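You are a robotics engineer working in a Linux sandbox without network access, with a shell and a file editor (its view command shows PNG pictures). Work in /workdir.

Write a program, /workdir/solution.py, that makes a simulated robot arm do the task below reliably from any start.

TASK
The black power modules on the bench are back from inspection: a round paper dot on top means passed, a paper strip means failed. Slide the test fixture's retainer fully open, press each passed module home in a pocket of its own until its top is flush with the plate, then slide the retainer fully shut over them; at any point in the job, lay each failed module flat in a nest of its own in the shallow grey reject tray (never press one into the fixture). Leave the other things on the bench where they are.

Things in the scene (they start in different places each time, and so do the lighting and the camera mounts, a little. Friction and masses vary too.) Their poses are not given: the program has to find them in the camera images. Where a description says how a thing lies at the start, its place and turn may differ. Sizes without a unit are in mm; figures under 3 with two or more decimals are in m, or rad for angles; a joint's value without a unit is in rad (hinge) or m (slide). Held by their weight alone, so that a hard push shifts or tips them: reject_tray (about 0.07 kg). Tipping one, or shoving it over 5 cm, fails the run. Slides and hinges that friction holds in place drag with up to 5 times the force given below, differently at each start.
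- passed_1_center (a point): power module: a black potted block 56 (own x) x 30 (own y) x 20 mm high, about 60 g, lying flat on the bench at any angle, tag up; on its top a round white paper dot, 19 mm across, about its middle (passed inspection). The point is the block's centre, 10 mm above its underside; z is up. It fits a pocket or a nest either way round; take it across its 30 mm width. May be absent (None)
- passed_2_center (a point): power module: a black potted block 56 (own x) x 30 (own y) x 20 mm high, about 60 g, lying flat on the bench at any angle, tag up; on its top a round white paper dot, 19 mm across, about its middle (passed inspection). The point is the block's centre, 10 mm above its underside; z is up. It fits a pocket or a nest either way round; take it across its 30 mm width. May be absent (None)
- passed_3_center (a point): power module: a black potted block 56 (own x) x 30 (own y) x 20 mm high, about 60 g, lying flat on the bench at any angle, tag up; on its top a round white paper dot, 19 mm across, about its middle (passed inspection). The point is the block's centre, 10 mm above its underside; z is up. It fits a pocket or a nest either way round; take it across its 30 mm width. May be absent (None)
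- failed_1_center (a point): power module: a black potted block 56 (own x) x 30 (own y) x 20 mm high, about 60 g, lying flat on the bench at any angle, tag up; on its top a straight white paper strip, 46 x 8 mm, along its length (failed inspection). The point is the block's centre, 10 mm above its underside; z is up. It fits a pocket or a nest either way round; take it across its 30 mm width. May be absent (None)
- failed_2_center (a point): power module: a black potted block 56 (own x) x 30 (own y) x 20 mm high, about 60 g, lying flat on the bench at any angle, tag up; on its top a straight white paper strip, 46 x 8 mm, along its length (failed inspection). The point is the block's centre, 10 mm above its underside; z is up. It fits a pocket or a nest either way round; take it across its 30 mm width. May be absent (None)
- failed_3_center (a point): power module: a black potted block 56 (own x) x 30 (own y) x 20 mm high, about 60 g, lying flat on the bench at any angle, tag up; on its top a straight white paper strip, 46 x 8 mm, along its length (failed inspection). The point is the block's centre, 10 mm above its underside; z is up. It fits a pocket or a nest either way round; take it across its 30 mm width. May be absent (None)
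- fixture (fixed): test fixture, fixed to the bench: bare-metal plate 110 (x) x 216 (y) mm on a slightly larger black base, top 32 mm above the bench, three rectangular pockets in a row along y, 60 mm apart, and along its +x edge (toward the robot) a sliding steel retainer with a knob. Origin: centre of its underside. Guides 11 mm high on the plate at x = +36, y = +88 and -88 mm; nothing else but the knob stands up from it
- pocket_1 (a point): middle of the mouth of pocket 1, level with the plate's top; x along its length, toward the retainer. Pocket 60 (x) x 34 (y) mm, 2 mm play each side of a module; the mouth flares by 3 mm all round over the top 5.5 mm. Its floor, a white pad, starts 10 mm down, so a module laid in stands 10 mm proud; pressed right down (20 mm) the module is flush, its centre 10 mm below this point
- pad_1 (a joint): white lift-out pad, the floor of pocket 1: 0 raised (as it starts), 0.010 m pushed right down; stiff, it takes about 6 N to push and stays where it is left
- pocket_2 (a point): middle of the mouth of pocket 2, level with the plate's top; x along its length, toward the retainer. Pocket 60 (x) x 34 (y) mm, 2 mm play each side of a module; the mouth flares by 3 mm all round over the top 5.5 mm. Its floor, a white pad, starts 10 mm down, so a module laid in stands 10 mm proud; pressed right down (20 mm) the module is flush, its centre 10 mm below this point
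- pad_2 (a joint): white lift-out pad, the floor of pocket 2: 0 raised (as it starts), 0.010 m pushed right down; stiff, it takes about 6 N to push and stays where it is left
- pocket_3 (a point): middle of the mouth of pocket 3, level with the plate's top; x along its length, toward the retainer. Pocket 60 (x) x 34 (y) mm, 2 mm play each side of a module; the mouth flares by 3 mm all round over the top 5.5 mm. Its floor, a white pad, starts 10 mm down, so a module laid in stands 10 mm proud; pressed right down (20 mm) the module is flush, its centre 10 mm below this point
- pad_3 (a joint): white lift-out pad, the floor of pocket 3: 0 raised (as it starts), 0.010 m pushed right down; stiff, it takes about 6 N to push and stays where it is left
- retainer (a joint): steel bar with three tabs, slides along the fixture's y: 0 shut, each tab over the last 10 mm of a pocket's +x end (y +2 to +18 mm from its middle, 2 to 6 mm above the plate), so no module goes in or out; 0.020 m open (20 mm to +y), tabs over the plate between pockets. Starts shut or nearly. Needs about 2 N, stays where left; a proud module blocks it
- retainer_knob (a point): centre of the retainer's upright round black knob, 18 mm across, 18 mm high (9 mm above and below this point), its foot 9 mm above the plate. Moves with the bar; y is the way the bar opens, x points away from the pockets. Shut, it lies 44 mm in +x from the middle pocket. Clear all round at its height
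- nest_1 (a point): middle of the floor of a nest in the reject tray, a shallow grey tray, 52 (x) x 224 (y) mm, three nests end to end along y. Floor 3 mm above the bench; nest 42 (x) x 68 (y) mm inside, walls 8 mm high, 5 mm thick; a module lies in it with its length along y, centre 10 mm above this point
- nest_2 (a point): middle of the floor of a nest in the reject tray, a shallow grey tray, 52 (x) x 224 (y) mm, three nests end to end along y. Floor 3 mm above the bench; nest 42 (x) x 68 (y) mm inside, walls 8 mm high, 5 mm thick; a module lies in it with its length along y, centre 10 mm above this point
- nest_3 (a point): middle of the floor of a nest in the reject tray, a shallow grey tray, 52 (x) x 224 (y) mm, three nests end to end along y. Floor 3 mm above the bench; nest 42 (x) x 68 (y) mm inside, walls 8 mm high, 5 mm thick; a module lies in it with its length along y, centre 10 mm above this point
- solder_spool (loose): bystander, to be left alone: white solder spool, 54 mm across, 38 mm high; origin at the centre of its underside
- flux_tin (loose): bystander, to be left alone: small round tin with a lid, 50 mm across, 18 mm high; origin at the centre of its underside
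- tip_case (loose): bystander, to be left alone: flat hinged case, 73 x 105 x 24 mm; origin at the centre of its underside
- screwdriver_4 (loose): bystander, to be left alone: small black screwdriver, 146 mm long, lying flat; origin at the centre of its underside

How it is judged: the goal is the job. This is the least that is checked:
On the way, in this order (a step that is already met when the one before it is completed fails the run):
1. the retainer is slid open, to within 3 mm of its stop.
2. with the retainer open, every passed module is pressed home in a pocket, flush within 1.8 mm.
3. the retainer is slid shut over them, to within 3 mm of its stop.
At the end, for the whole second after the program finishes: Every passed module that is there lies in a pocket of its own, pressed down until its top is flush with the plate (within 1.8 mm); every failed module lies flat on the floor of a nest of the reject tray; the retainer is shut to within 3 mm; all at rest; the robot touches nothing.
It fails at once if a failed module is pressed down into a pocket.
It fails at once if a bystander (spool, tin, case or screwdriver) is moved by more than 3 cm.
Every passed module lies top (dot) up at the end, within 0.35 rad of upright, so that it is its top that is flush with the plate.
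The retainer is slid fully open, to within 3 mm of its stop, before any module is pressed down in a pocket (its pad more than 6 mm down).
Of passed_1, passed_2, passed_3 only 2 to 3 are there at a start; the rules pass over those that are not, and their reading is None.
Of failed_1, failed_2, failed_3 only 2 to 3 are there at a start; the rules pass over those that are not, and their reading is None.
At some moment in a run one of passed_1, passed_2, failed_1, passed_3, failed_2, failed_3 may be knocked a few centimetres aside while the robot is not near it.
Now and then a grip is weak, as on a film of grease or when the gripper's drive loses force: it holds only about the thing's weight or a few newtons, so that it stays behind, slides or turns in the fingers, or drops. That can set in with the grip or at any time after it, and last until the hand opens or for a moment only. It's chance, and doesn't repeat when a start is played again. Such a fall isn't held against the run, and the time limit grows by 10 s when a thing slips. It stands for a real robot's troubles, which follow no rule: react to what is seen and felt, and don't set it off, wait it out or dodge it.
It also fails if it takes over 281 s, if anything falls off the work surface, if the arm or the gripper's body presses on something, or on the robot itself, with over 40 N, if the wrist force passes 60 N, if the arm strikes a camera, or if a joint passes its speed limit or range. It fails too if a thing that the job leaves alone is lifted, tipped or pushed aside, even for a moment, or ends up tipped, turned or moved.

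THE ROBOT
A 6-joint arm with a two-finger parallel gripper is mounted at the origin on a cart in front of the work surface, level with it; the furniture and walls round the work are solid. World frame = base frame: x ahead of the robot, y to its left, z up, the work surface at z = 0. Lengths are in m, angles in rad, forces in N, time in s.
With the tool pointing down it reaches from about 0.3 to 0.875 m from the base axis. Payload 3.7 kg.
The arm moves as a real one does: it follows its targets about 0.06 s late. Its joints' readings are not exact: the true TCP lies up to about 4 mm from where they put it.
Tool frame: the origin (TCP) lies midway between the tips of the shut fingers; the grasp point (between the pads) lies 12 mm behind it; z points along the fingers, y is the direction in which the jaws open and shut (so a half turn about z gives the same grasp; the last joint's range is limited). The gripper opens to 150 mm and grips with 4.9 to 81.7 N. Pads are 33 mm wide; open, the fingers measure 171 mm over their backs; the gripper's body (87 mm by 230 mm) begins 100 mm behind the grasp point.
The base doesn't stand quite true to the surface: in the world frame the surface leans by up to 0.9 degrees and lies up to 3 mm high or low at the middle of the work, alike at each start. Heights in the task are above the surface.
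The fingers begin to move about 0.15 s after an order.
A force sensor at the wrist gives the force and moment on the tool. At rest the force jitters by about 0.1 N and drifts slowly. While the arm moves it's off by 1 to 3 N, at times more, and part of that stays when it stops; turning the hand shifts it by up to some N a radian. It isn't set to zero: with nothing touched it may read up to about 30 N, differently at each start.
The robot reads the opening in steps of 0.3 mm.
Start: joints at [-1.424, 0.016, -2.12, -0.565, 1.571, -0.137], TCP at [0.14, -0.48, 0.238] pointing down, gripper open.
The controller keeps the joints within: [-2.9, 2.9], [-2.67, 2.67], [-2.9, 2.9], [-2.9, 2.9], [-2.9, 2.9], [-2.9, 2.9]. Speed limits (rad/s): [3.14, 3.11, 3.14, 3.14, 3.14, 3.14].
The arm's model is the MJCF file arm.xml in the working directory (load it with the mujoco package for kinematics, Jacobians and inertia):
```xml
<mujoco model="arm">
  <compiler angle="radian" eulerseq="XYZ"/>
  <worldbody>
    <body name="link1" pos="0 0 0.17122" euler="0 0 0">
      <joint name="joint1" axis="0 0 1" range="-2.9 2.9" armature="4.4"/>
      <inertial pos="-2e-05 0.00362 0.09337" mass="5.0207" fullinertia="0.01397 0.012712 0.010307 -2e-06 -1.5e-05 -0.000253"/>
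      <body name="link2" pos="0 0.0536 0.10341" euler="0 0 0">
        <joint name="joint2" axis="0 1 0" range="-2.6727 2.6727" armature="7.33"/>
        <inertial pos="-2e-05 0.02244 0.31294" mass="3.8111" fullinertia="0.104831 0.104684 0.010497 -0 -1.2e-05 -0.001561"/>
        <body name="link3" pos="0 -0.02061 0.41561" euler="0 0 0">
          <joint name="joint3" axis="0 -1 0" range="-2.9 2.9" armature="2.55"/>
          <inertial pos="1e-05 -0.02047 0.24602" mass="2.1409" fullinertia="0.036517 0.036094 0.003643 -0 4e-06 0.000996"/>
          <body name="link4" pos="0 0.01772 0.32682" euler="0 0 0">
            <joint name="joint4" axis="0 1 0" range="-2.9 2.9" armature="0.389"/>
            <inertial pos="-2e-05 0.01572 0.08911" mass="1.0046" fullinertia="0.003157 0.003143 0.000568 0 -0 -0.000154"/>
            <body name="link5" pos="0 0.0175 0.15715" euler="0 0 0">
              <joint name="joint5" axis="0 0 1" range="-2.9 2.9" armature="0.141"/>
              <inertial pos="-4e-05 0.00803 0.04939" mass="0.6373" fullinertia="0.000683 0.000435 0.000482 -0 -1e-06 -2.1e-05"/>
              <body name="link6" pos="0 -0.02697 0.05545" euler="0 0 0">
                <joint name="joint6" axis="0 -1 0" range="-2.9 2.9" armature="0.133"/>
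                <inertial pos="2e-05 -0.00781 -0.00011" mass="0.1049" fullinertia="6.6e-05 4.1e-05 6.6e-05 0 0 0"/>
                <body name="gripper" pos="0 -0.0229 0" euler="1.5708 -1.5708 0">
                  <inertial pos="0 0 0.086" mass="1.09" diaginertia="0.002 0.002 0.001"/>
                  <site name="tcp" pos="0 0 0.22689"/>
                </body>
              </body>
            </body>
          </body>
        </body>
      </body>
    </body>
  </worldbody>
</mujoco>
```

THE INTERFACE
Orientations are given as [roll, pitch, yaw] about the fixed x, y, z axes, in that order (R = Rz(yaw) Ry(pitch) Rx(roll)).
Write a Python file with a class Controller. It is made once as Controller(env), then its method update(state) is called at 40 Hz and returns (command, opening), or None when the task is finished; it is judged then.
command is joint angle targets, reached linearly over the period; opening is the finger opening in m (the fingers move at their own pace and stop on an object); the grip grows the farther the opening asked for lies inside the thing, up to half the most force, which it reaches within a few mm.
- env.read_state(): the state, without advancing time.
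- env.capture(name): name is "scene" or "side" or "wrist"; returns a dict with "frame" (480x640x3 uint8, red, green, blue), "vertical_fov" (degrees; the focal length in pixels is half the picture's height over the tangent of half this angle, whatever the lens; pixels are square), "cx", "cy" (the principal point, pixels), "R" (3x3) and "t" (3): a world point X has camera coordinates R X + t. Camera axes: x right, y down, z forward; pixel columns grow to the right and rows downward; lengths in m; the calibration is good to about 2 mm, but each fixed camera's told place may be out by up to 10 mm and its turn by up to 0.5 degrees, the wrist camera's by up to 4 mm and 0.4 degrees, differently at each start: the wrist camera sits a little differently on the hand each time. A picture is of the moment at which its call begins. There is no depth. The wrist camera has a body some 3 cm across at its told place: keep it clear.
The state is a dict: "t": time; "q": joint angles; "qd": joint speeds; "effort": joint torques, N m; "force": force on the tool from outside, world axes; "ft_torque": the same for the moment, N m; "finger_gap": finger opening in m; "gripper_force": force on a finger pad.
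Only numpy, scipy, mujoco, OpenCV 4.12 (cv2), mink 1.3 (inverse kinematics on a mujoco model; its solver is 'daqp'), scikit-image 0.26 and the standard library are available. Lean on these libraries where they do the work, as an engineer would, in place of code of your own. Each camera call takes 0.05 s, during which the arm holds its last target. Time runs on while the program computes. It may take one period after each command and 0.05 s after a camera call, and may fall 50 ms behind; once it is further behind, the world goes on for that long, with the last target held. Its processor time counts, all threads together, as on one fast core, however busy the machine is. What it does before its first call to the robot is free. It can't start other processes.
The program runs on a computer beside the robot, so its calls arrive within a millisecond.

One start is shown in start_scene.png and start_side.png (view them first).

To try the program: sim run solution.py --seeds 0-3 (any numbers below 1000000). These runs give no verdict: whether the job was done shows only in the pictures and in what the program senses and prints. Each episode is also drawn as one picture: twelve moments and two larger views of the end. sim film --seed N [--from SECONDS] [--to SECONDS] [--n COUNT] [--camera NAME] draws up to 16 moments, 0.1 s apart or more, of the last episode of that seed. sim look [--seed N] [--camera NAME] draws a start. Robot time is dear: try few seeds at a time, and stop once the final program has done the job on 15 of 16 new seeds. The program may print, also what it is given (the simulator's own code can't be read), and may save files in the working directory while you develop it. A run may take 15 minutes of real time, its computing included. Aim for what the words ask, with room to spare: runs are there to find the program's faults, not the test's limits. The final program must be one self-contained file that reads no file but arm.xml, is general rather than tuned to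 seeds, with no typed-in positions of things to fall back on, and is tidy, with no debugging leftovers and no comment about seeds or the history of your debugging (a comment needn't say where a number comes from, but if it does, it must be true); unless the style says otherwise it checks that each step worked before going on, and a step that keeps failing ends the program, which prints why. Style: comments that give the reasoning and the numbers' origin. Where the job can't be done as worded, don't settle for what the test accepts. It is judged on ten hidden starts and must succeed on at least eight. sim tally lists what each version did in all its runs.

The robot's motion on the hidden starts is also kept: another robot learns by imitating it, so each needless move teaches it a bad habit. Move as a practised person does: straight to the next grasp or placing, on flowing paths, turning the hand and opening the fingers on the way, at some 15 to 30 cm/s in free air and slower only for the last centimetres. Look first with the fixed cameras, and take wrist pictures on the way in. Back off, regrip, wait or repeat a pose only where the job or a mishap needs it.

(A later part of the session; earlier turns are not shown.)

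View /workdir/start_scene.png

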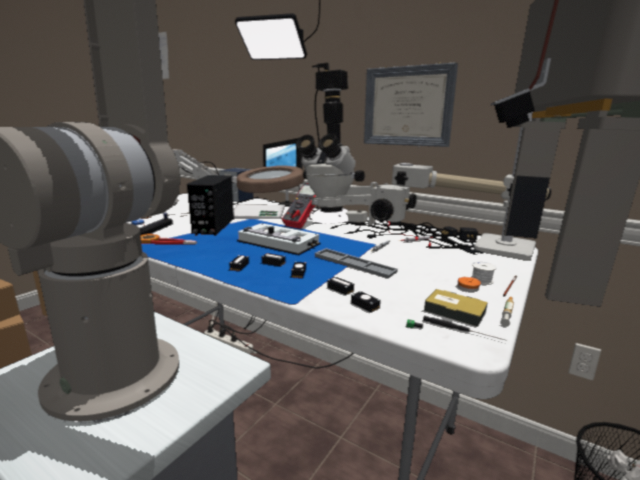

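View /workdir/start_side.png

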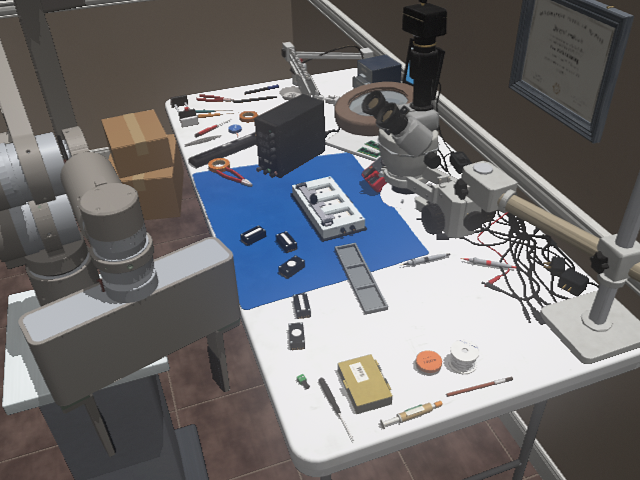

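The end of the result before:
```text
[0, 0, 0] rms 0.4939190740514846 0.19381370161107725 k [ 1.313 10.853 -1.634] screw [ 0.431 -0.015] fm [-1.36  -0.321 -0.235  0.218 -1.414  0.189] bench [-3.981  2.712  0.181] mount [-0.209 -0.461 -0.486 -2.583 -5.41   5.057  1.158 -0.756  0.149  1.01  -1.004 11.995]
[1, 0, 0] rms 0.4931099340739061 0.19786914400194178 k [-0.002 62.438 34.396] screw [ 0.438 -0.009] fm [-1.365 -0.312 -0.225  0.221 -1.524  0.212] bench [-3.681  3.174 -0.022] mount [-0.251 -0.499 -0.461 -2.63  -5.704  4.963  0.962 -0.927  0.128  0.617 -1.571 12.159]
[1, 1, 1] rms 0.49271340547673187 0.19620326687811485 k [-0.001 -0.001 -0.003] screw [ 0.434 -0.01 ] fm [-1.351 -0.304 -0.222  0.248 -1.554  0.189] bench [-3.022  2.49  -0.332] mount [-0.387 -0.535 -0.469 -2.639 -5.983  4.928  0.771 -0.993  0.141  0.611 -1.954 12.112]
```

```bash
cd /workdir; python -c "
import cv2,numpy as np,pickle,sys,glob
sys.path.insert(0,'dev')
from rect import *
S=[pickle.load(open(f,'rb')) for f in sorted(glob.glob('dev/snap_*.pkl'))]
g=lambda f:((f/255.)**0.5*255).astype('u1')
a=[c for c in pickle.load(open(f'dev/micro_0.pkl','rb'))[3:] if c['name']=='wrist']
o=[g(np.mean([ortho(s['side'],z,0.4,0.8,0.2,0.6,0.001)[:400,:400] for s in S],0)) for z in (0,.155)]+[g(ortho(a[i],z,0.4,0.8,0.2,0.6,0.001)[:400,:400]) for i,z in ((2,0),(2,.155),(3,0),(3,.155))]
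for im in o:
  for k in range(0,400,50): im[k,::4]=(255,255,0); im[::4,k]=(255,255,0)
cv2.imwrite('dev/m.png',cv2.resize(np.hstack([np.vstack(o[i:i+2]) for i in (0,2,4)]),None,fx=1.5,fy=1.5)[...,::-1])
v=ortho(S[0]['side'],.024); h=cv2.cvtColor(v,cv2.COLOR_RGB2HSV); print(h[520,840])
for s in S:
  h=cv2.cvtColor(ortho(s['side'],.024),cv2.COLOR_RGB2HSV); m=cv2.inRange(h,(18,60,60),(35,255,255)); c=max(cv2.findContours(m,0,1)[0],key=cv2.contourArea); print(np.round(cv2.minAreaRect(c)[1]),end='')
"
```

View /workdir/dev/m.png

```text
[ 21 132 193]
[106.  76.][105.  75.][107.  76.][107.  77.][105.  76.][106.  77.][ 77. 106.][ 77. 106.][106.  76.][105.  75.][105.  76.][105.  76.][ 76. 105.][106.  76.][106.  77.][105.  76.]
```

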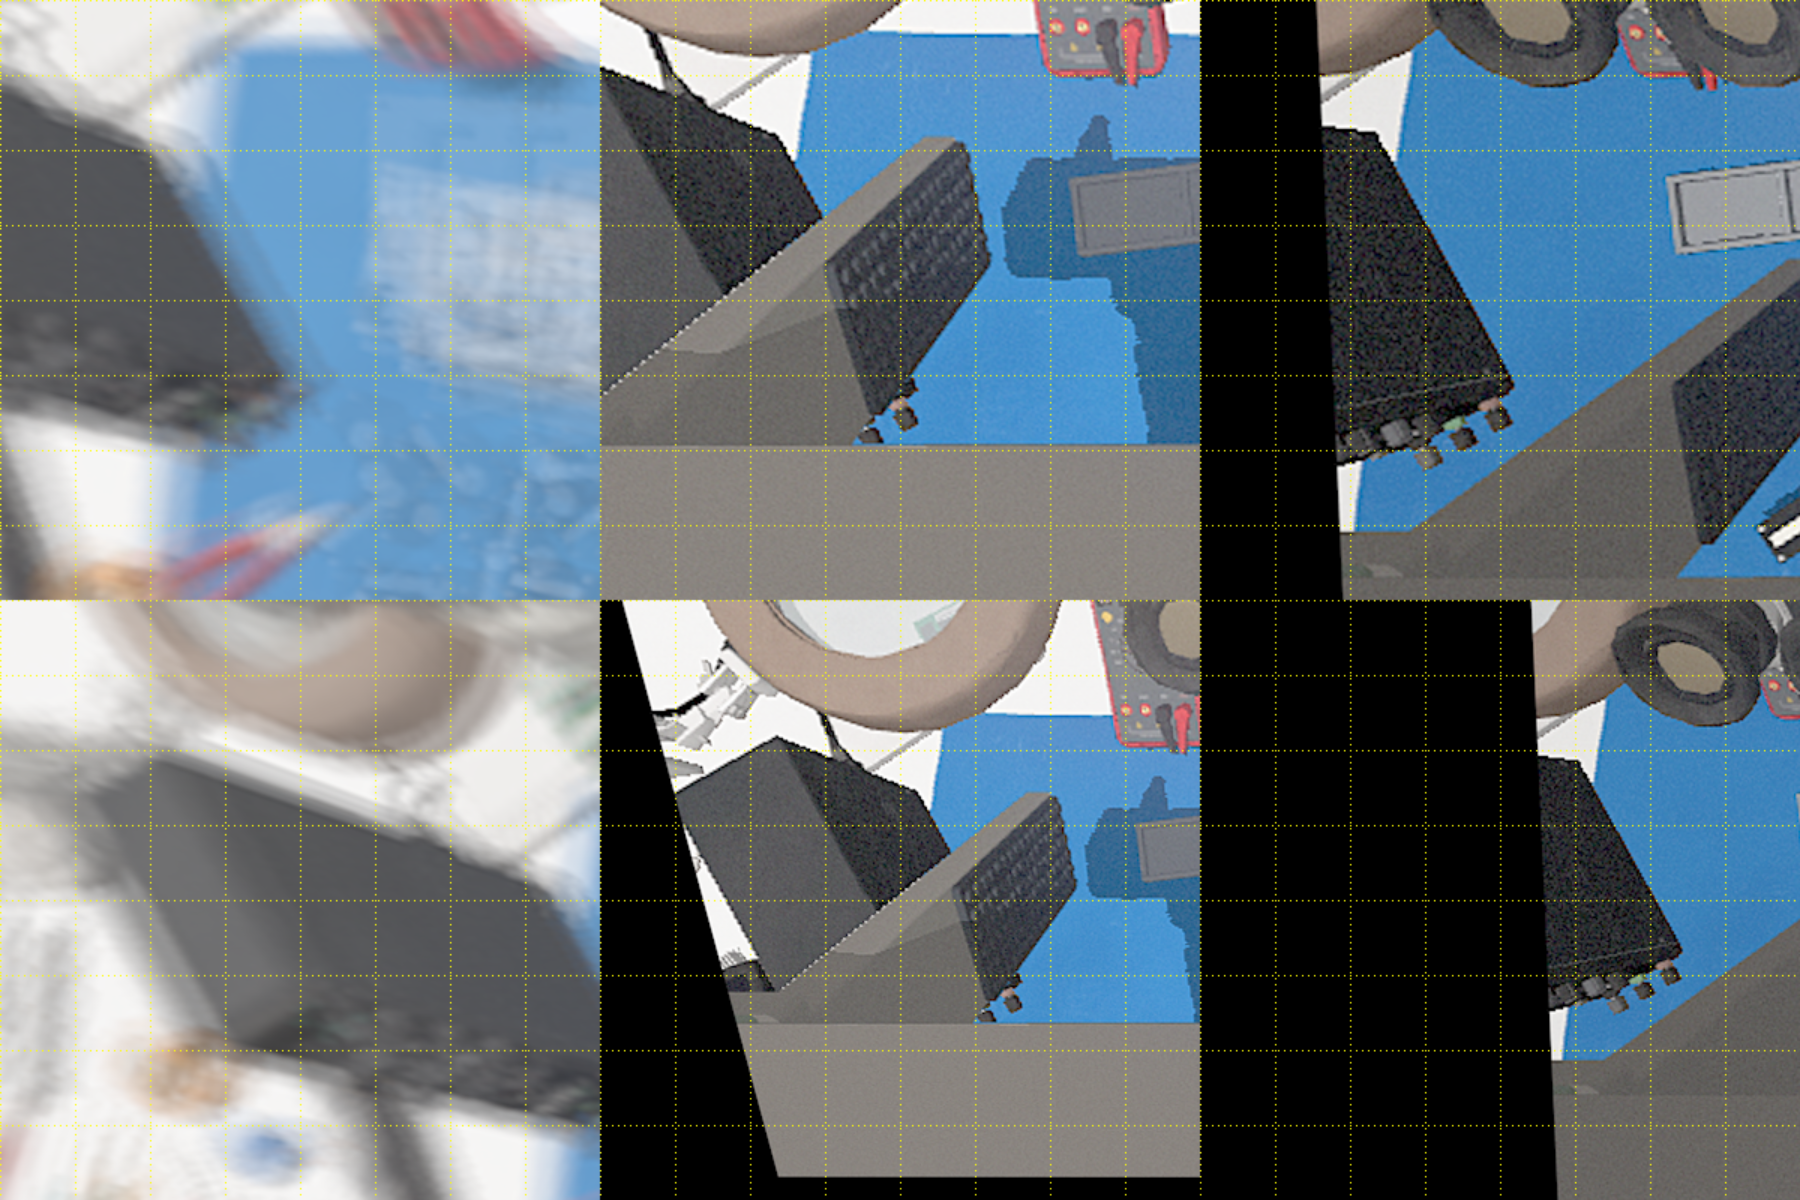

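```bash
cd /workdir; python - <<'E'
s=open('dev/p1.py').read()
s=s.replace("[[24, 11.5, 0], [-24, 11.5, 0], [-24, -11.5, 0], [24, -11.5, 0]]","[[x, y, 0] for x in (-24.5, 24.5) for y in (-11.5, 11.5)]")
s=s.replace("[[-47, y, 33, 4, -1]","[[-48.3, y, 33, 4, -1]").replace("[[x, y, 44, 4, 1] for x in (26, 46)","[[x, y, 43, 4, 1] for x in (26.4, 46)")
i=s.index("def peak("); j=s.index("def fit_pose")
s=s[:i]+'''def peak(response, pixel, reach, least):
    """Sub-pixel place of the peak of at least `least` nearest a pixel and within `reach`, or None."""
    patch, origin = crop(response, pixel, reach + 1)
    tops = (patch >= cv2.dilate(patch, np.ones((5, 5)))) & (patch >= least)
    places = np.argwhere(tops[1:-1, 1:-1]) + 1
    if not len(places):
        return None
    v, u = places[np.square(places - reach - 1).sum(1).argmin()]
    vertex = [(a - c) / (2 * (a - 2 * b + c) - 1e-9)
              for a, b, c in (patch[v, u - 1:u + 2], patch[v - 1:v + 2, u])]
    return origin + [u, v] + np.array(vertex)


'''+s[j:]
s=s.replace("int(4 * MM * scale), 0.3)","int(3.5 * MM * scale), 0.3)")
s=s.replace("def fit_fixture(view, guess, spread, hidden=()):","def fit_fixture(view, guess, spread):").replace("for i, (*point, diameter, sign) in enumerate(FIXTURE_MARKS):","for *point, diameter, sign in FIXTURE_MARKS:").replace("if i in hidden or np.any","if np.any")
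s=s.replace("fit_pose(view, points, pixels, guess, spread)\n        if miss.max() < 1.0","fit_pose(view, points, pixels, guess, [spread] * 3 + [0.006, 0.006, 0.02])\n        if miss.max() < 0.8")
s=s.replace('''def match_outline(view, outline, middle, reach, yaws, step, not_near=None):
    """Find rectangles lying in the level plane through `middle`, within `reach` of it.
''','''def match_outline(view, outline, height, middle, reach, yaws, step, not_near=None):
    """Find a thing within `reach` of `middle` by the rectangles on its top, `height` above that.
''').replace("Returns the pose of the outline and","Returns the thing's pose and").replace("corner = middle - np.r_[(half + reach) * step, 0]","corner = middle + np.r_[-(half + reach) * step, height]")
i=s.index("TURNS = np.arange")
s=s[:i]+'''def attitudes(pitches, rolls):
    """Trial attitudes of a module's top, all the way round, and how far each is from level."""
    angles = grid(np.arange(0, np.pi, 0.07), pitches, rolls)
    return Rotation.from_euler("ZYX", angles).as_matrix(), np.hypot(*angles[:, 1:].T)


LEVEL = attitudes([0], [0])
ASLANT = attitudes(np.linspace(-0.75, 0.75, 11), np.linspace(-0.6, 0.6, 7))
TOP_POINTS = grid(np.arange(-20, 21, 2), np.arange(-12, 13, 2), [0]) * MM
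# How far each of those points lies outside a dot (True) and outside a strip (False).
OUTSIDE_TAG = {True: np.hypot(*TOP_POINTS[:, :2].T) - 9.5 * MM,
               False: np.abs(TOP_POINTS[:, 1]) - 4 * MM}


def read_tag(view, top):
    """True for a dot on this top, False for a strip, None if it shows neither."""
    values = sample(view.log, view.project(top.world(TOP_POINTS)))
    for dot, outside in OUTSIDE_TAG.items():
        paper, body = values[outside < -1.9 * MM], values[outside > 2.5 * MM]
        if np.percentile(paper, 12) > np.percentile(body, 90) + 0.4:
            return dot
    return None


def module_close_up(view, centre, height_spread):
    """The module under a tag, from the screws around it, or None.

    It most likely lies level at the height of `centre`, and then three screws will do.  One that
    has dropped or slipped may lie higher, lower or aslant, and all four must show.
    """
    pixel, scale = view.project(centre), view.scale(centre)
    patch, origin = crop(view.log, pixel, int(42 * MM * scale))
    response = spots(patch, 4 * MM * scale)
    near = np.minimum(cv2.GaussianBlur(cv2.dilate(response, np.ones((3, 3))), (0, 0), 1.0), 0.7)
    for (axes, tilts), rises, needed, spread in (
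            (LEVEL, [0], 3, (0.02, 0.02, height_spread, 0.01, 0.01, 0.2)),
            (ASLANT, [-0.012, 0, 0.012, 0.024, 0.036], 4, (0.02, 0.02, 0.02, 0.2, 0.2, 0.2))):
        centres = view.on_plane(pixel, centre[2] + np.array(rises))
        screws = view.project(centres[:, None, None] + SCREWS @ axes.mT)
        score = sample(near, screws - origin).sum(-1) - 0.3 * tilts
        i, j = np.unravel_index(score.argmax(), score.shape)
        found = [peak(response, p - origin, 3, 0.25) for p in screws[i, j]]
        seen = [k for k in range(4) if found[k] is not None]
        if len(seen) < needed:
            continue
        top, miss = fit_pose(view, SCREWS[seen], np.array([found[k] for k in seen]) + origin,
                             Frame(centres[i], axes[j]), spread)
        dot = read_tag(view, top)
        if miss.max() < 0.8 and abs(top.p[2] - centres[i, 2]) < 3.5 * spread[2] and dot is not None:
            return Module(dot, top, True)
    return None


def find_tip_case(view):
    """The yellow tip case, the one tall bystander that may lie beside a module, as a list of boxes."""
    step, height = 3 * MM, 24 * MM
    corner = np.r_[WORK_MIDDLE - WORK_HALF - 0.1, height]
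    image = view.from_above(view.rgb, corner, step, (2 * (WORK_HALF + 0.1) / step).astype(int))
    yellow = cv2.inRange(cv2.cvtColor(image, cv2.COLOR_RGB2HSV), (18, 60, 60), (35, 255, 255))
    outlines, _ = cv2.findContours(yellow, cv2.RETR_EXTERNAL, cv2.CHAIN_APPROX_SIMPLE)
    lids = [cv2.minAreaRect(o) for o in outlines if cv2.contourArea(o) * step ** 2 > 0.05 ** 2]
    return [Box.standing(Frame.level(np.r_[corner[:2] + step * np.array(middle), 0], np.radians(angle)),
                         np.r_[step * np.array(size) + 12 * MM, height + 2 * MM])
            for middle, size, angle in lids]
'''
s=s.replace('''@dataclass
class Module:''','''@dataclass
class Box:
    """An obstacle: the frame at its centre and its size."""
    frame: Frame
    size: np.ndarray

    @staticmethod
    def standing(frame, size, at=(0, 0, 0)):
        """A box with the middle of its underside `at` a point given in `frame`."""
        return Box(Frame(frame.world(at + size[2] / 2 * UP), frame.R), np.array(size))


@dataclass(eq=False)
class Module:''')
s=s.replace('''    tries: int = 0
''','''
    @property
    def box(self):
        return Box.standing(self.top, MODULE, -MODULE[2] * UP)
''')
open('dev/p1.py','w').write(s)
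E
cat > dev/p2.py <<'E'


# =================================== The hand and its room ===================================
# A hand pose is (x, y, z, yaw, lean) of the TCP.  Yaw is the bearing of the camera's side of the
# hand; lean tips the hand about the jaws' axis, its top away from that side.

def hand_axes(yaw, lean):
    cy, sy, cl, sl = np.cos(yaw), np.sin(yaw), np.cos(lean), np.sin(lean)
    rows = [[cy * cl, sy, cy * sl], [sy * cl, -cy, sy * sl], [sl, 0 * sl, -cl]]
    return np.moveaxis(np.array(rows), (0, 1), (-2, -1))


def tip_drop(lean):
    """How far below the TCP the lower corner of a leaning fingertip hangs."""
    return PAD_HALF * abs(np.sin(lean))


def finger_points(gap):
    return grid(np.linspace(-PAD_HALF, PAD_HALF, 5),
                [side * (gap / 2 + t) for side in (-1, 1) for t in (0, FINGER)], (0, -0.012, -0.025))


# What can meet tall things, in the tool frame: the gripper's body, the wrist, and the camera.
UPPER_HAND = np.vstack([
    grid((-0.0435, 0, 0.0435), np.linspace(-0.115, 0.115, 9), (-0.112, -0.155, -0.2)),
    grid((-0.04, 0, 0.04), (-0.04, 0.04), (-0.235, -0.275, -0.315)),
    grid((-0.015, 0.015), (-0.015, 0.015), (-0.015, 0.015)) + [0.082, 0.009, -0.207]])

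# The bench's built-in equipment, which stands in the same place at every start; triangulated from
# camera pictures.  These are only kept clear of, and never used to find anything.
FURNITURE = [Box.standing(Frame.level(foot, yaw), np.array(size)) for foot, yaw, size in (
    ((0.83, 0.18, 0.05), 0, (0.20, 0.70, 0.40)),        # microscope and its arm, multimeter
    ((0.76, 0.14, 0.225), 0, (0.10, 0.16, 0.10)),       # eyepiece tubes
    ((0.74, 0.14, 0.25), 0, (0.10, 0.16, 0.08)),        # eyepieces
    ((0.81, 0.39, 0.12), 0, (0.20, 0.22, 0.08)),        # magnifier lamp
    ((0.598, 0.467, 0), 0.5, (0.21, 0.08, 0.16)))]      # power supply
FURNITURE_ROOM = 10 * MM


def clearance(poses, points, boxes):
    """A lower bound on the distance from tool-frame points at these hand poses to the boxes."""
    poses = np.atleast_2d(poses)
    cloud = (poses[:, None, :3] + points @ hand_axes(*poses[:, 3:].T).mT).reshape(-1, 3)
    low, high = cloud.min(0, initial=np.inf), cloud.max(0, initial=-np.inf)
    least = 0.02
    for box in boxes:
        reach = np.abs(box.frame.R) @ box.size / 2 + least
        if np.all(box.frame.p + reach > low) and np.all(box.frame.p - reach < high):
            x, y, z = (np.abs(box.frame.local(cloud)) - box.size / 2).T
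            least = min(least, np.maximum(np.maximum(x, y), z).min())
    return least


@dataclass
class Grip:
    """How a module sits in the fingers, seen from the module."""
    by_ends: bool       # across its length instead of its width
    lean: float         # of the hand
    ahead: float        # TCP from the middle of the top, toward the camera's side
    depth: float        # TCP below the top
    aside: float = 0.0  # TCP from the middle of the top, to the left of the camera's side

    @property
    def span(self):
        return MODULE[0 if self.by_ends else 1]

    def yaws(self, top):
        """The hand's yaws at which this grip fits a module's top."""
        yaw = half_turns(top.yaw + self.by_ends * np.pi / 2)
        return [yaw, yaw - np.pi, yaw + np.pi]

    def bearing(self, top, yaw):
        """The top's frame about the yaw nearest the given one, without any roll: (frame, yaw, pitch)."""
        axis = top.R[:, int(self.by_ends)]
        axis = axis * np.sign(axis[:2] @ [np.cos(yaw), np.sin(yaw)])
        yaw += half_turns(np.arctan2(axis[1], axis[0]) - yaw)
        pitch = np.arcsin(axis[2])
        return Frame(top.p, hand_axes(yaw, pitch) * [1, -1, -1]), yaw, pitch

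    def hand(self, top, yaw):
        """The hand pose, at about this yaw, that has the module's top at `top`."""
        frame, yaw, pitch = self.bearing(top, yaw)
        return np.r_[frame.world(np.array([self.ahead, self.aside, -self.depth])), yaw, self.lean + pitch]

    def as_seen(self, top, pose):
        """The grip that a module seen at `top` has in the hand at `pose`."""
        frame, _, pitch = self.bearing(top, pose[3])
        ahead, aside, height = frame.local(pose[:3])
        return Grip(self.by_ends, pose[4] - pitch, ahead, -height, aside)

    def in_tool(self, points):
        """Tool-frame places of points given from the top's middle: ahead, aside and up."""
        return (points - [self.ahead, self.aside, -self.depth]) @ hand_axes(0.0, self.lean)

    def underside(self):
        length, width = MODULE[1::-1] if self.by_ends else MODULE[:2]
        return self.in_tool(grid(np.linspace(-length / 2, length / 2, 6),
                                 np.linspace(-width / 2, width / 2, 6), [-MODULE[2]]))


# A module stands 10 mm out of a pocket and 12 mm out of a nest; the fingers must stay above both.
GRIP_DEPTH = 8.5 * MM
LEANS = (0, 0.17, -0.17, 0.33, -0.33, 0.45, -0.45)


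def possible_grips(passed):
    """Grips from the plainest to the most awkward.

    The hand leans only where it or its camera would otherwise meet the furniture.  Leaning cannot
    help at a tray under the microscope, toward which the gripper's wide body points; there a
    failed module is taken by its ends.  Off-centre grips make room beside a close neighbour.
    """
    options = [(by_ends, lean, shift) for by_ends in ((False,) if passed else (False, True))
               for lean in LEANS for shift in ((0,) if by_ends else (0, 10 * MM, -10 * MM))]
    options.sort(key=lambda o: 0.4 * o[0] + abs(o[1]) + 60 * abs(o[2]))
    # A leaning pad overlaps the module most at its lower corner; that part goes to the middle.
    return [Grip(by_ends, lean, shift + 20 * MM * np.sin(lean), GRIP_DEPTH - tip_drop(lean))
            for by_ends, lean, shift in options]


class Arm:
    """Kinematics of the arm."""

    def __init__(self):
        self.model = mujoco.MjModel.from_xml_path("arm.xml")
        self.data = mujoco.MjData(self.model)

    def tool(self, q):
        self.data.qpos[:] = q
        mujoco.mj_kinematics(self.model, self.data)
        return Frame(self.data.site_xpos[0].copy(), self.data.site_xmat[0].reshape(3, 3).copy())

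    def pose(self, q):
        tool = self.tool(q)
        heading = q[0] - q[5]       # the yaw, counting whole turns, if the hand is upright
        yaw = heading + half_turns(np.arctan2(tool.R[0, 1], -tool.R[1, 1]) - heading)
        return np.r_[tool.p, yaw, np.arcsin(tool.R[2, 0])]

    def solve(self, pose, q, steps):
        """Joint angles for a hand pose, by Newton steps from q."""
        axes, jacobian = hand_axes(*pose[3:]), np.zeros((6, 6))
        for _ in range(steps):
            tool = self.tool(q)
            mujoco.mj_comPos(self.model, self.data)
            mujoco.mj_jacSite(self.model, self.data, jacobian[:3], jacobian[3:], 0)
            E = axes @ tool.R.T
            turn = np.array([E[2, 1] - E[1, 2], E[0, 2] - E[2, 0], E[1, 0] - E[0, 1]]) / 2
            step = np.linalg.solve(jacobian, np.concatenate([pose[:3] - tool.p, turn]))
            q = q + step / max(1.0, np.abs(step).max() / 0.5)
        return q

    def reaches(self, pose):
        """Whether the pose is within the joints' range, with the wrist clear of the arm's own base."""
        bearing = np.arctan2(pose[1], pose[0]) - 0.14
        q = self.solve(pose, np.array([bearing, 0.5, -2.2, -1.1, np.pi / 2, bearing - pose[3]]), 7)
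        there = np.linalg.norm(self.tool(q).p - pose[:3]) < MM
        return there and np.abs(q).max() < 2.84 and np.hypot(*self.data.body("link4").xpos[:2]) > 0.14


# ========================================= Motion =========================================

SPEED, TURN_SPEED, LEAN_SPEED = 0.28, 1.9, 0.8      # cruising, per second
RAMP = 0.3                                          # seconds to reach cruising speed


def duration(delta):
    """Seconds for a change of hand pose; short moves do not reach cruising speed."""
    cruise = max(np.linalg.norm(delta[:3]) / SPEED, abs(delta[3]) / TURN_SPEED, abs(delta[4]) / LEAN_SPEED)
    return cruise + RAMP if cruise > RAMP else max(2 * np.sqrt(cruise * RAMP), 0.1)


@dataclass
class Stroke:
    """One smooth change of hand pose.  Strokes that overlap in time add up to a rounded path."""
    delta: np.ndarray
    start: float
    length: float

    @property
    def end(self):
        return self.start + self.length

    def at(self, t):
        ramp = min(RAMP, self.length / 2)

        def run_up(t):      # distance covered at a speed that rises smoothly from 0 to 1
            early = np.clip(t, 0, ramp)
            return (early - ramp / np.pi * np.sin(np.pi * early / ramp)) / 2 + np.maximum(t - ramp, 0)

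        cruise = self.length - ramp
        return np.multiply.outer((run_up(t - self.start) - run_up(t - self.start - cruise)) / cruise, self.delta)


def routes(start, goal, floor):
    """Ways from start to goal that cruise at `floor` or higher, the most direct first.

    Each is a list of strokes (across, turn, up, down, and perhaps a bow toward the robot).
    """
    delta = goal - start
    across, turn, lift = delta * [1, 1, 0, 0, 0], delta * [0, 0, 0, 1, 1], np.r_[UP, 0, 0]
    inward = -np.r_[(start + goal)[:2], 0, 0, 0] / np.linalg.norm((start + goal)[:2])
    options = itertools.product((0, 0.012, 0.024, 0.04, 0.06), (0.3, 0.6, 0.9),
                                ((0, 1), (0, 0.6), (0.4, 1)), (0, 0.06))
    for extra, wait, (first, last), bow in sorted(
            options, key=lambda o: 8 * o[0] + 0.3 * o[1] + (1 + o[2][0] - o[2][1]) + 10 * o[3]):
        cruise = max(start[2], max(goal[2], floor) + extra)
        up, down = lift * (cruise - start[2]), lift * (goal[2] - cruise)
        begin = wait * duration(up)
        length = max(duration(across), duration(turn) / (last - first), 2 * duration(bow * inward))
        strokes = [Stroke(across, begin, length),
                   Stroke(turn, begin + first * length, (last - first) * length),
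                   Stroke(up, 0, duration(up))]
        if up.any() or extra:
            strokes.append(Stroke(down, begin + length - (1 - wait) * duration(down), duration(down)))
        else:
            strokes.append(Stroke(down, begin, max(length, duration(down))))
        if bow:
            strokes += [Stroke(bow * inward, begin, length / 2),
                        Stroke(-bow * inward, begin + length / 2, length / 2)]
        yield strokes


class Robot:
    """Moves and senses.  Methods that take time are generators that yield once per period."""

    def __init__(self, env):
        self.env, self.arm = env, Arm()
        self.state = env.read_state()
        self.q = np.array(self.state["q"])
        self.opening = self.state["finger_gap"]
        self.base, self.strokes, self.clock = self.arm.pose(self.q), [], 0.0
        self.speed = 0.0                        # of the push under way
        self.zero = np.array(self.state["force"])
        self.holding = None                     # the Grip on a module that should be in the fingers

    @property
    def goal(self):
        """The pose at which the strokes under way will end."""
        return self.base + sum(s.delta for s in self.strokes)

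    @property
    def pose(self):
        return self.arm.pose(self.state["q"])

    @property
    def gap(self):
        return self.state["finger_gap"]

    @property
    def force(self):
        return self.state["force"] - self.zero

    def tick(self, pace=1.0):
        self.clock += pace * DT
        self.base = self.base + sum(s.delta for s in self.strokes if s.end <= self.clock)
        self.strokes = [s for s in self.strokes if s.end > self.clock]
        target = self.base + sum(s.at(self.clock) for s in self.strokes)
        step = self.arm.solve(target, self.q, 2) - self.q
        self.q = self.q + step / max(1.0, np.abs(step).max() / (2.6 * DT))     # the limit is 3.1 rad/s
        yield self.q, self.opening
        # Fingers that close well inside the module's size have lost it.
        if self.holding and self.gap < self.holding.span - 4 * MM:
            self.holding = None
            raise Dropped

    def wait(self, seconds, until=lambda: False):
        for _ in range(round(seconds / DT)):
            if until():
                break
            yield from self.tick()

    def finish(self, early=0.0):
        """Follow the strokes under way until `early` seconds before they end."""
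        while any(s.end - early > self.clock for s in self.strokes):
            yield from self.tick()

    def steer(self, goal, least=0.0):
        """Blend in a change of goal from now on."""
        delta = goal - self.goal
        self.strokes.append(Stroke(delta, self.clock, max(duration(delta), least)))

    def shift(self, offset):
        self.steer(self.goal + np.r_[offset, 0, 0])

    def brake(self):
        for pace in np.linspace(1, 0, 8)[1:]:
            yield from self.tick(pace)
        self.base, self.strokes = self.base + sum(s.at(self.clock) for s in self.strokes), []
        self.speed = 0.0

    def travel(self, goal, opening, obstacles, floor, early):
        """Head for `goal` by the most direct clear route, until `early` seconds before arriving.

        The fingertips, or the module in them, cruise at least at height `floor`.
        """
        start = self.goal
        points = self.holding.underside() if self.holding else np.vstack(
            [finger_points(self.gap), finger_points(opening)])
        hang = -min((points @ hand_axes(0.0, p[4])[2]).min() for p in (start, goal))
        best = (-np.inf, None)
        for strokes in routes(start, goal, floor + hang):
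            times = np.arange(0, max(s.end for s in strokes), 0.04)
            path = start + sum(s.at(times) for s in strokes)
            # Straight above either end the hand is meant to be close to things.
            off = np.min([np.abs((path - end) * [1, 1, 0, 0.03, 0.03]).max(1) for end in (start, goal)], 0)
            room = clearance(path[off > MM], points, obstacles) - 3 * MM
            if room > best[0]:
                room = min(room, clearance(path[::2], UPPER_HAND, FURNITURE) - FURNITURE_ROOM / 2)
            if room > best[0]:
                best = (room, strokes)
            if room >= 0:
                break
        if best[0] < -5 * MM:
            raise JobFailed("there is no clear way for the hand")
        for stroke in best[1]:
            stroke.start += self.clock
        self.strokes += best[1]
        yield from self.wait(best[1][0].start - self.clock)
        self.opening = opening
        yield from self.finish(early)

    def tare(self):
        self.zero = np.array(self.state["force"])

    def push(self, direction, to, slow_zone, slow, limit, give=False):
        """Move along `direction` until the TCP is at `to` along it; True if `limit` N stops it first.

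        The arm is stiff and follows late, so a contact overshoots in proportion to its speed: the
        last `slow_zone` is covered at `slow`, and less as the force nears the limit.  With `give`
        the hand yields to sideways force, so that a pocket's flare can guide the module.
        """
        while True:
            load = -self.force @ direction
            if load > limit:
                lead = max((self.goal - self.pose)[:3] @ direction, 0)
                self.base = self.base - np.r_[lead * direction, 0, 0]
                self.speed = 0.0
                return True
            left = to - self.goal[:3] @ direction
            if left < 1e-5:
                return False
            allowed = np.sqrt(slow ** 2 + 2 * 0.5 * max(left - slow_zone - self.speed * DT, 0))
            self.speed = min(self.speed + 0.8 * DT, allowed * min(1, 1.4 - load / limit), 0.15)
            move = direction * min(self.speed * DT, left)
            sideways = self.force + load * direction
            if give and np.linalg.norm(sideways) > 3:
                move += sideways / np.linalg.norm(sideways) * min(np.linalg.norm(sideways) - 3, 8) * 0.002 * DT
            self.base = self.base + np.r_[move, 0, 0]
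            yield from self.tick()

    def drive_home(self, direction, stop, stroke, most_drag):
        """Push a slide to its stop, expected at TCP place `stop` along `direction`; True if it got there.

        Its drag differs from start to start, so the stop is felt as a rise above the drag met on the way.
        """
        self.speed = 0.0
        self.tare()
        if (yield from self.push(direction, stop - 2.2 * MM, stroke, 0.03, most_drag + 8)):
            return False
        drag = -self.force @ direction
        return (yield from self.push(direction, stop + 3.5 * MM, 1.0, 0.012, drag + 9))


# ========================================== The job ==========================================

class Dropped(Exception):
    """The module has left the fingers."""


@dataclass
class Plan:
    """How one module is to be moved."""
    module: Module
    grip: Grip
    opening: float
    pick_yaw: float
    slot: int           # which pocket or nest
    place_yaw: float


CRUISE_HEIGHT = 28 * MM     # clears modules and the tip case, and keeps a dropped module's fall short
LOOK_HEIGHT = 25 * MM       # fingertips above a thing when its close-up is taken
PICTURE_LEAD = 0.15         # seconds before arriving: slow enough for a sharp picture
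ATTEMPTS = 3


def raised(pose, height):
    return pose + np.r_[height * UP, 0, 0]


class Controller:
    def __init__(self, env):
        self.env, self.robot = env, Robot(env)
        self.loose = []                         # modules still to be put away
        self.filled = {True: set(), False: set()}       # pockets (passed) and nests (failed) in use
        self.heights = []                       # points of the bench's surface, as measured
        self.mount_shift, self.side_shift = np.zeros(3), np.zeros(3)
        self.fixture = self.tray = None
        self.bystanders = []
        self.retainer = 0.0
        self.steps = self.job()

    def update(self, state):
        self.robot.state = state
        try:
            return next(self.steps, None)
        except JobFailed as reason:
            print(f"Stopping: {reason}.")
            return None

    def job(self):
        self.read_layout()
        yield from self.slide_retainer(RETAINER_TRAVEL)
        mishaps = 0
        while self.loose:
            if not (yield from self.put_away(self.choose())):
                mishaps += 1
                if mishaps > 3 * ATTEMPTS:
                    raise JobFailed("the modules keep slipping or will not go into their places")
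        if min(map(len, self.filled.values())) < 2:
            raise JobFailed("fewer than two modules of one kind were found")
        yield from self.slide_retainer(0.0)
        self.robot.shift(0.04 * UP)
        yield from self.robot.finish()

    # ---- Looking ----

    def bench(self, point):
        """The bench's height under a point: a plane through what has been measured, held toward level."""
        rows = [np.r_[1, p[:2] - WORK_MIDDLE] for p in self.heights] + list(np.diag([0.3, 0.15, 0.15]))
        plane = np.linalg.lstsq(np.array(rows), [p[2] for p in self.heights] + [0, 0, 0], rcond=None)[0]
        return plane @ np.r_[1, point[:2] - WORK_MIDDLE]

    def wrist_view(self):
        tool = self.robot.arm.tool(self.robot.state["q"])
        return View(self.env.capture("wrist"), tool.R @ self.mount_shift)

    def read_layout(self):
        robot = self.robot
        self.mount_shift = calibrate_wrist(self.wrist_view(), robot.arm.tool(robot.state["q"]), robot.gap)
        view = View(self.env.capture("side"))
        middle, yaws = np.r_[WORK_MIDDLE, 0], np.arange(-0.6, 0.61, 0.05)
        self.fixture, score = match_outline(view, FIXTURE_OUTLINE, PLATE[2], middle, WORK_HALF,
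                                            np.pi + yaws, 3 * MM)
        if score < 0.35:
            raise JobFailed("the fixture is not in view")
        plate = self.fixture.world(np.c_[1.1 * FIXTURE_OUTLINE[0], np.zeros(4)])[:, :2]
        self.tray, score = match_outline(view, TRAY_OUTLINE, TRAY[2], middle, WORK_HALF, yaws, 3 * MM, plate)
        if score < 0.35:
            raise JobFailed("the reject tray is not in view")
        self.bystanders = find_tip_case(view)
        self.note_modules(view, close_up=False)

    def look_from_side(self):
        self.note_modules(View(self.env.capture("side"), self.side_shift), close_up=False)

    def note_modules(self, view, close_up):
        """Bring the list of loose modules up to date with a picture; returns those seen in it."""
        found = []
        for centre, dot, direction in find_tags(view, self.bench(WORK_MIDDLE) + MODULE[2]):
            pixel = view.project(centre)
            centre = view.on_plane(pixel, self.bench(centre) + MODULE[2])
            taken = [self.seat(dot, i).p - dot * PAD_DEPTH * UP for i in self.filled[dot]]
            if any(np.linalg.norm(view.on_plane(pixel, p[2]) - p) < 20 * MM for p in taken):
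                continue
            module = (module_close_up(view, centre, 2.5 * MM) if close_up
                      else module_from_afar(view, centre, dot, direction))
            if module:
                found.append(module)
                if close_up and module.top.tilt < 0.03 and abs(module.top.p[2] - centre[2]) < 6 * MM:
                    self.heights.append(module.top.p - MODULE[2] * UP)
        # Pair them with the known ones, one of which may have been knocked a few centimetres.
        cost = np.array([[min(np.linalg.norm(new.top.p - old.top.p), 0.09) if new.passed == old.passed else 0.09
                          for old in self.loose] for new in found]).reshape(len(found), len(self.loose))
        for i, j in zip(*linear_sum_assignment(np.sqrt(cost))):
            if cost[i, j] < 0.09:
                old = self.loose[j]
                if close_up or not old.close_up or cost[i, j] > 12 * MM:
                    old.top, old.close_up = found[i].top, close_up
                found[i] = old
        self.loose += [module for module in found if module not in self.loose]
        return found

    def find_fixture_close_up(self, view):
        """Measure the fixture from nearby, and from that learn how far off the side camera is."""
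        rough, score = match_outline(view, FIXTURE_OUTLINE, PLATE[2], self.fixture.p, 0.03,
                                     self.fixture.yaw + np.arange(-0.06, 0.061, 0.015), 1.5 * MM)
        exact = fit_fixture(view, rough, 4 * MM) if score > 0.35 else None
        if exact:
            self.side_shift = exact.p - self.fixture.p
            for frame in [self.tray] + [m.top for m in self.loose] + [b.frame for b in self.bystanders]:
                frame.p += self.side_shift
            self.fixture = exact
            self.heights += [exact.p] * 2       # its marks lie wider apart than a module's
            self.note_modules(view, close_up=True)
        return exact is not None

    def refine_holder(self, view, passed):
        """Measure the fixture or the tray again from the pose in which the hand will work on it."""
        if passed:
            self.fixture = fit_fixture(view, self.fixture, 1.5 * MM) or self.fixture
        else:
            middle = np.r_[self.tray.p[:2], self.bench(self.tray.p)]
            tray, score = match_outline(view, TRAY_OUTLINE, TRAY[2], middle, 0.018,
                                        self.tray.yaw + np.arange(-0.06, 0.061, 0.012), MM)
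            if score > 0.3:
                self.tray = tray

    # ---- Planning ----

    def seat(self, passed, slot):
        """Where a module's top is when it has been laid in a pocket (not yet pressed) or a nest."""
        if passed:
            return Frame.level(self.fixture.world(POCKETS[slot] + (MODULE[2] - PAD_DEPTH) * UP), self.fixture.yaw)
        # The end nests are filled 2 mm toward the tray's ends, to leave finger room at the middle one.
        place = self.tray.world(NESTS[slot] + [0, (slot - 1) * 2 * MM, MODULE[2]])
        return Frame.level(place, self.tray.yaw + np.pi / 2)

    def obstacles(self, but=None):
        """What the fingers and a carried module must keep clear of."""
        fixture, knob = self.fixture, KNOB_TOP * [1, 1, 0] + [0, self.retainer, 0]
        return self.bystanders + FURNITURE + [
            Box.standing(fixture, PLATE),
            Box.standing(fixture, np.array([122, 250, 20]) * MM),       # base and its connectors
            Box.standing(fixture, np.array([28, 200, 43]) * MM, knob * [1, 0, 0]),      # bar and guides
            Box.standing(fixture, np.r_[2 * KNOB_RADIUS, 2 * KNOB_RADIUS, KNOB_TOP[2]], knob),
            Box.standing(self.tray, TRAY),
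        ] + [Module(False, self.seat(False, i), True).box for i in self.filled[False]
             ] + [module.box for module in self.loose if module is not but]

    def can_work_at(self, pose, rise):
        """Whether the arm reaches the pose and keeps clear of the furniture there and on rising from it."""
        return (clearance([pose, raised(pose, rise)], UPPER_HAND, FURNITURE) >= FURNITURE_ROOM
                and self.robot.arm.reaches(pose))

    def opening_for(self, module, grip, yaw):
        """How wide the fingers can come down on a module, or None if they have no room."""
        pose = grip.hand(module.top, yaw)
        if self.can_work_at(pose, 0.04):
            obstacles = self.obstacles(but=module)
            for play in (18 * MM, 12 * MM, 7 * MM):
                # Checked 4 mm up, since fingertips may come down close over a low thing.
                if clearance(raised(pose, 4 * MM), finger_points(grip.span + play), obstacles) > 3 * MM:
                    return grip.span + play
        return None

    def choose(self):
        """The next module, failed ones first so that the job ends at the fixture, and how to move it."""
        here = self.robot.goal
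        modules = sorted(self.loose, key=lambda m: (m.passed, np.linalg.norm(m.top.p - here[:3])))
        for module in modules:
            free = [i for i in range(3) if i not in self.filled[module.passed]]
            for grip in possible_grips(module.passed):
                places = [(i, pose) for i in free for seat in [self.seat(module.passed, i)]
                          for yaw in grip.yaws(seat) for pose in [grip.hand(seat, yaw)]
                          if self.can_work_at(pose, 0.04 if module.passed else 0.025)]
                options = []
                for yaw in grip.yaws(module.top) if places else []:
                    pick, opening = grip.hand(module.top, yaw), self.opening_for(module, grip, yaw)
                    options += [(duration(pick - here) + duration(pose - pick) + 0.1 * abs(pose[3] - yaw),
                                 Plan(module, grip, opening, yaw, i, pose[3])) for i, pose in places if opening]
                if options:
                    return min(options, key=lambda option: option[0])[1]
        raise JobFailed("no module that is left can be gripped and put in a free place")

    # ---- Acting ----

    def travel(self, goal, opening, early=PICTURE_LEAD):
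        yield from self.robot.travel(goal, opening, self.obstacles(), self.bench(goal) + CRUISE_HEIGHT, early)

    def slide_retainer(self, to):
        """Straddle the knob and push it along until the stop is felt where it should be."""
        robot, opening = self.robot, 30 * MM

        def over_knob(yaw, lean):
            top = self.fixture.world(KNOB_TOP + [0, self.retainer, 0])
            return np.r_[top + tip_drop(lean) * UP, yaw + half_turns(self.fixture.yaw - yaw), lean]

        leans = sorted(LEANS, key=lambda lean: abs(lean - robot.goal[4]))
        yaws = sorted((0, np.pi, -np.pi), key=lambda yaw: abs(yaw - robot.goal[3]))
        attitude = next(((yaw, lean) for yaw in yaws for lean in leans
                         if self.can_work_at(over_knob(yaw, lean), 0.035)), None)
        if attitude is None:
            raise JobFailed("the retainer's knob is out of reach")
        for _ in range(ATTEMPTS):
            measured = bool(self.heights)
            yield from self.travel(raised(over_knob(*attitude), 8 * MM if measured else 30 * MM), opening,
                                   0.12 if measured else 0.25)
            if not measured:
                if not self.find_fixture_close_up(self.wrist_view()):
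                    yield from robot.finish()
                    if not self.find_fixture_close_up(self.wrist_view()):
                        raise JobFailed("the fixture's marks cannot be made out")
                robot.steer(raised(over_knob(*attitude), 22 * MM), 0.35)
                yield from robot.finish(0.12)
            # The fingertips go 13 mm down the 18 mm knob, which leaves 5 mm above the bar.
            robot.tare()
            robot.speed = 0.0
            if (yield from robot.push(-UP, 13 * MM - over_knob(*attitude)[2], 0, 0.02, 10)):
                continue
            direction = self.fixture.R[:, 1] * (1 if to else -1)
            stop = self.fixture.world(KNOB_TOP + [0, to, 0]) @ direction + opening / 2 - KNOB_RADIUS
            home = yield from robot.drive_home(direction, stop, RETAINER_TRAVEL + 3 * MM, 10)
            reached = self.fixture.local(robot.pose[:3] - (opening / 2 - KNOB_RADIUS) * direction)[1]
            self.retainer = to if home else np.clip(reached, 0, RETAINER_TRAVEL)
            robot.shift(-3 * MM * direction)
            yield from robot.finish(0.03)
            if home:
                return
        raise JobFailed(f"the retainer will not slide {'open' if to else 'shut'}")

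    def put_away(self, plan):
        """Move one module to its place; False after a mishap, with the module back on the list."""
        robot, module = self.robot, plan.module
        if not (yield from self.pick(plan)):
            return False
        try:
            yield from self.lay_in(plan)
        except Dropped:
            yield from robot.brake()
            raise JobFailed("dropped")
        if module.passed:
            yield from self.press(plan.slot)
        self.filled[module.passed].add(plan.slot)
        return True

    def pick(self, plan):
        robot, module, grip = self.robot, plan.module, plan.grip
        above = GRIP_DEPTH + LOOK_HEIGHT
        for _ in range(ATTEMPTS):
            expected = grip.hand(module.top, plan.pick_yaw)
            yield from self.travel(raised(expected, above), plan.opening)
            if module not in self.note_modules(self.wrist_view(), close_up=True):
                yield from robot.finish()
                if module not in self.note_modules(self.wrist_view(), close_up=True):
                    raise JobFailed("lost")
            pose = grip.hand(module.top, plan.pick_yaw)
            plan.opening = self.opening_for(module, grip, pose[3])
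            if plan.opening is None:
                return False
            if np.linalg.norm((pose - expected)[:3]) < 15 * MM:
                break
        robot.opening = plan.opening
        robot.steer(raised(pose, above), 0.3)
        yield from robot.finish(0.25)
        robot.tare()
        robot.speed = 0.0
        if (yield from robot.push(-UP, -pose[2], 0, 0.02, 10)):
            return False
        robot.opening = grip.span - 10 * MM
        yield from robot.wait(0.1)
        self.look_from_side()       # while the fingers close
        self.loose.remove(module)
        yield from robot.wait(0.8, lambda: robot.state["gripper_force"] > 15 or robot.gap < grip.span - 5 * MM)
        robot.holding = grip
        return True

    def lay_in(self, plan):
        robot, passed = self.robot, plan.module.passed
        # The module's underside passes 5 mm over the retainer's bar, or at cruising height over the tray.
        above = 26 * MM if passed else CRUISE_HEIGHT - NESTS[0, 2]
        pose = plan.grip.hand(self.seat(passed, plan.slot), plan.place_yaw)
        yield from self.travel(raised(pose, above), robot.opening)
        view, here = self.wrist_view(), robot.pose
        self.refine_holder(view, passed)
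        expected = Frame(here[:3], hand_axes(*here[3:])).world(plan.grip.in_tool(np.zeros(3)))
        tags = [centre for centre, _, _ in find_tags(view, expected[2]) if np.linalg.norm(centre - expected) < 0.025]
        held = module_close_up(view, tags[0], MM) if tags else None
        grip = plan.grip.as_seen(held.top, here) if held else plan.grip
        pose = grip.hand(self.seat(passed, plan.slot), plan.place_yaw)
        robot.steer(raised(pose, above), 0.3)
        yield from robot.finish(0.2)
        robot.tare()
        robot.speed = 0.0
        yield from robot.push(-UP, -pose[2], 12 * MM if passed else 4 * MM, 0.03, 7, give=passed)
        if robot.pose[2] > pose[2] + 4 * MM:
            raise JobFailed("jam")
        robot.holding = None
        robot.opening = grip.span + (5 if grip.by_ends else 8) * MM
        yield from robot.wait(0.1)
        self.look_from_side() if False else None
        yield from robot.wait(0.8, lambda: robot.gap > grip.span + 3 * MM)

    def press(self, slot):
        """Shut the fingers above the module standing in a pocket and press it down to the stop."""
        robot = self.robot
        yaw, lean = robot.goal[3:]
        # Of leaning fingertips it is the lower corner that presses, so that goes over the middle.
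        corner = hand_axes(yaw, lean) @ [-PAD_HALF * np.sign(np.round(lean, 1)), 0, 0]
        flush = np.r_[self.fixture.world(POCKETS[slot]) - corner * [1, 1, 0] + tip_drop(lean) * UP, yaw, lean]
        robot.steer(raised(flush, PAD_DEPTH + 5 * MM))
        yield from robot.finish(0.15)       # the fingers start 0.15 s after their order
        robot.opening = 6 * MM
        yield from robot.wait(1.0, lambda: robot.gap < 12 * MM)
        if not (yield from robot.drive_home(-UP, -flush[2], PAD_DEPTH, 30)):
            raise JobFailed("press")
E
cat > dev/wrap.py <<'E'

# ---------------- development instrumentation ----------------
import pickle as _pk, zlib as _z
np.set_printoptions(precision=1, suppress=True, linewidth=200)
_C=Controller; _L={'shots':[],'log':[]}; _R=[None]
def _t(): return '%5.2f'%_R[0].state['t']
def _mm(p): return np.array(p)*1e3
def _wg(cls,name,fmt):
    f=getattr(cls,name)
    def g(self,*a,**k):
        r=yield from f(self,*a,**k)
        s=fmt(self,r,*a,**k)
        if s: print(_t(),name,s)
        return r
    setattr(cls,name,g)
def _wf(cls,name,fmt):
    f=getattr(cls,name)
    def g(self,*a,**k):
        r=f(self,*a,**k); s=fmt(self,r,*a,**k)
        if s: print(_t(),name,s)
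        return r
    setattr(cls,name,g)
_ms=lambda m:'%s%s%s y%.2f t%.2f'%('P' if m.passed else 'F','c' if m.close_up else '',_mm(m.top.p),half_turns(m.top.yaw),m.top.tilt)
_wg(Robot,'drive_home',lambda s,r,d,stop,*a:'%s err %.1f F %.1f'%(r,(s.pose[:3]@d-stop)*1e3,-s.force@d))
_wg(Robot,'push',lambda s,r,d,to,z,v,lim,give=False:(lim<11 and r or z==1.0 and False) and '%s short %.1f F %s'%(r,(to-s.pose[:3]@d)*1e3,s.force))
_wf(_C,'choose',lambda s,r,*a:r and '%s ends %d lean %.2f ahead %.0f open %.0f yaws %.2f %.2f slot %d (%d loose)'%(_ms(r.module),r.grip.by_ends,r.grip.lean,r.grip.ahead*1e3,r.opening*1e3,r.pick_yaw,r.place_yaw,r.slot,len(s.loose)))
_wf(Grip,'as_seen',lambda s,r,*a:'d lean %.2f ahead %.1f depth %.1f aside %.1f'%(r.lean-s.lean,(r.ahead-s.ahead)*1e3,(r.depth-s.depth)*1e3,r.aside*1e3))
_wf(_C,'refine_holder',lambda s,r,v,p:'%s %.3f'%((_mm(s.fixture.p),s.fixture.yaw) if p else (_mm(s.tray.p),s.tray.yaw)))
_wf(_C,'find_fixture_close_up',lambda s,r,v:'%s %s %.3f side %s mount %s tray %s'%(r,_mm(s.fixture.p),s.fixture.yaw,_mm(s.side_shift),_mm(s.mount_shift),_mm(s.tray.p)))
class _Env:
    def __init__(s,e): s.e=e
    def read_state(s): return s.e.read_state()
    def capture(s,n):
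        c=s.e.capture(n); _L['shots'].append(dict(c,name=n,state=_R[0].state)); return c
class Controller(_C):
    def __init__(s,env):
        _C.__init__(s,_Env(env)); _R[0]=s.robot
    def update(s,st):
        r=None
        try:
            r=_C.update(s,st); _L['log'].append(np.r_[st['t'],s.robot.pose,st['force']-s.robot.zero,st['finger_gap'],st['gripper_force'],s.robot.goal]); return r
        finally:
            if r is None:
                s.env.capture('side'); s.env.capture('wrist')
                _L.update(mount=s.mount_shift,fix=(s.fixture.p,s.fixture.R),tray=(s.tray.p,s.tray.R))
                k=_z.crc32([c for c in _L['shots'] if c['name']=='side'][0]['t'].tobytes())%100000
                print(_t(),'END',k,s.filled,[_ms(m) for m in s.loose]); _pk.dump(_L,open(f'/workdir/dev/run_{k}.pkl','wb'))
E
cat dev/p1.py dev/p2.py > solution.py; cat > dev/go.sh <<'E'
cd /workdir; cat solution.py dev/wrap.py > dev/dbg.py; sim run dev/dbg.py --seeds $1
E
bash dev/go.sh 0
```

```text
seed 0: ran (35.62 s, 0.14 s of it while the program computed)
  peaks (forces smoothed over 0.04 s; joint_speed as a share of its limit): {'wrist_N': 29.55, 'joint_speed': 0.61}
  printed:
     3.22 find_fixture_close_up True [606.2 203.6  -5.4] 2.939 side [ 8.2  2.6 -5.4] mount [ 1.  -1.6  2. ] tray [600.2 -87.4  -5.4]
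     5.29 drive_home True err 0.6 F 12.2
     5.39 choose F[487.1 185.6  14.6] y-1.56 t0.00 ends 0 lean 0.00 ahead 0 open 48 yaws -1.56 -1.42 slot 2 (5 loose)
     8.44 refine_holder [602.2 -84.4  -3.5] 0.114
     8.44 as_seen d lean -0.01 ahead -0.2 depth 0.2 aside -0.2
     9.07 push True short 0.6 F [-2.1  0.7  7.5]
     9.27 choose F[ 482.  -176.5   17. ] y0.66 t0.00 ends 0 lean 0.17 ahead 3 open 48 yaws -2.49 -1.46 slot 1 (4 loose)
    12.02 refine_holder [601.2 -82.4  -4.5] 0.138
    12.57 push True short 1.5 F [-2.8  0.9  9.7]
    12.77 choose F[455.3 334.7  13.7] y-0.97 t0.00 ends 1 lean 0.00 ahead 0 open 74 yaws 0.60 0.14 slot 0 (3 loose)
    17.87 refine_holder [601.2 -82.4  -4.2] 0.126
    17.87 as_seen d lean 0.01 ahead 0.0 depth -0.4 aside -0.2
    18.52 push True short 0.9 F [-1.9  0.7 10. ]
    18.74 choose Pc[448.5  28.2  16.7] y1.21 t0.00 ends 0 lean 0.00 ahead 0 open 48 yaws 1.21 2.94 slot 1 (2 loose)
    22.14 refine_holder [607.6 202.6  -5.6] 2.941
    22.14 as_seen d lean -0.01 ahead -0.5 depth 0.0 aside -0.3
    24.49 drive_home True err -0.4 F 29.2
    24.49 choose Pc[419.6 133.1  16.2] y0.29 t0.00 ends 0 lean 0.00 ahead 0 open 48 yaws 0.29 2.94 slot 0 (1 loose)
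    28.99 refine_holder [607.3 202.5  -5.3] 2.940
    28.99 as_seen d lean -0.01 ahead 0.1 depth -0.0 aside -0.3
    31.37 drive_home True err -0.2 F 26.4
    33.69 drive_home True err 0.7 F 12.2
    34.22 END 62441 {True: {0, 1}, False: {0, 1, 2}} []
seed 0 drawn, picture: /workdir/pics/film_23_0.png
1 run
```

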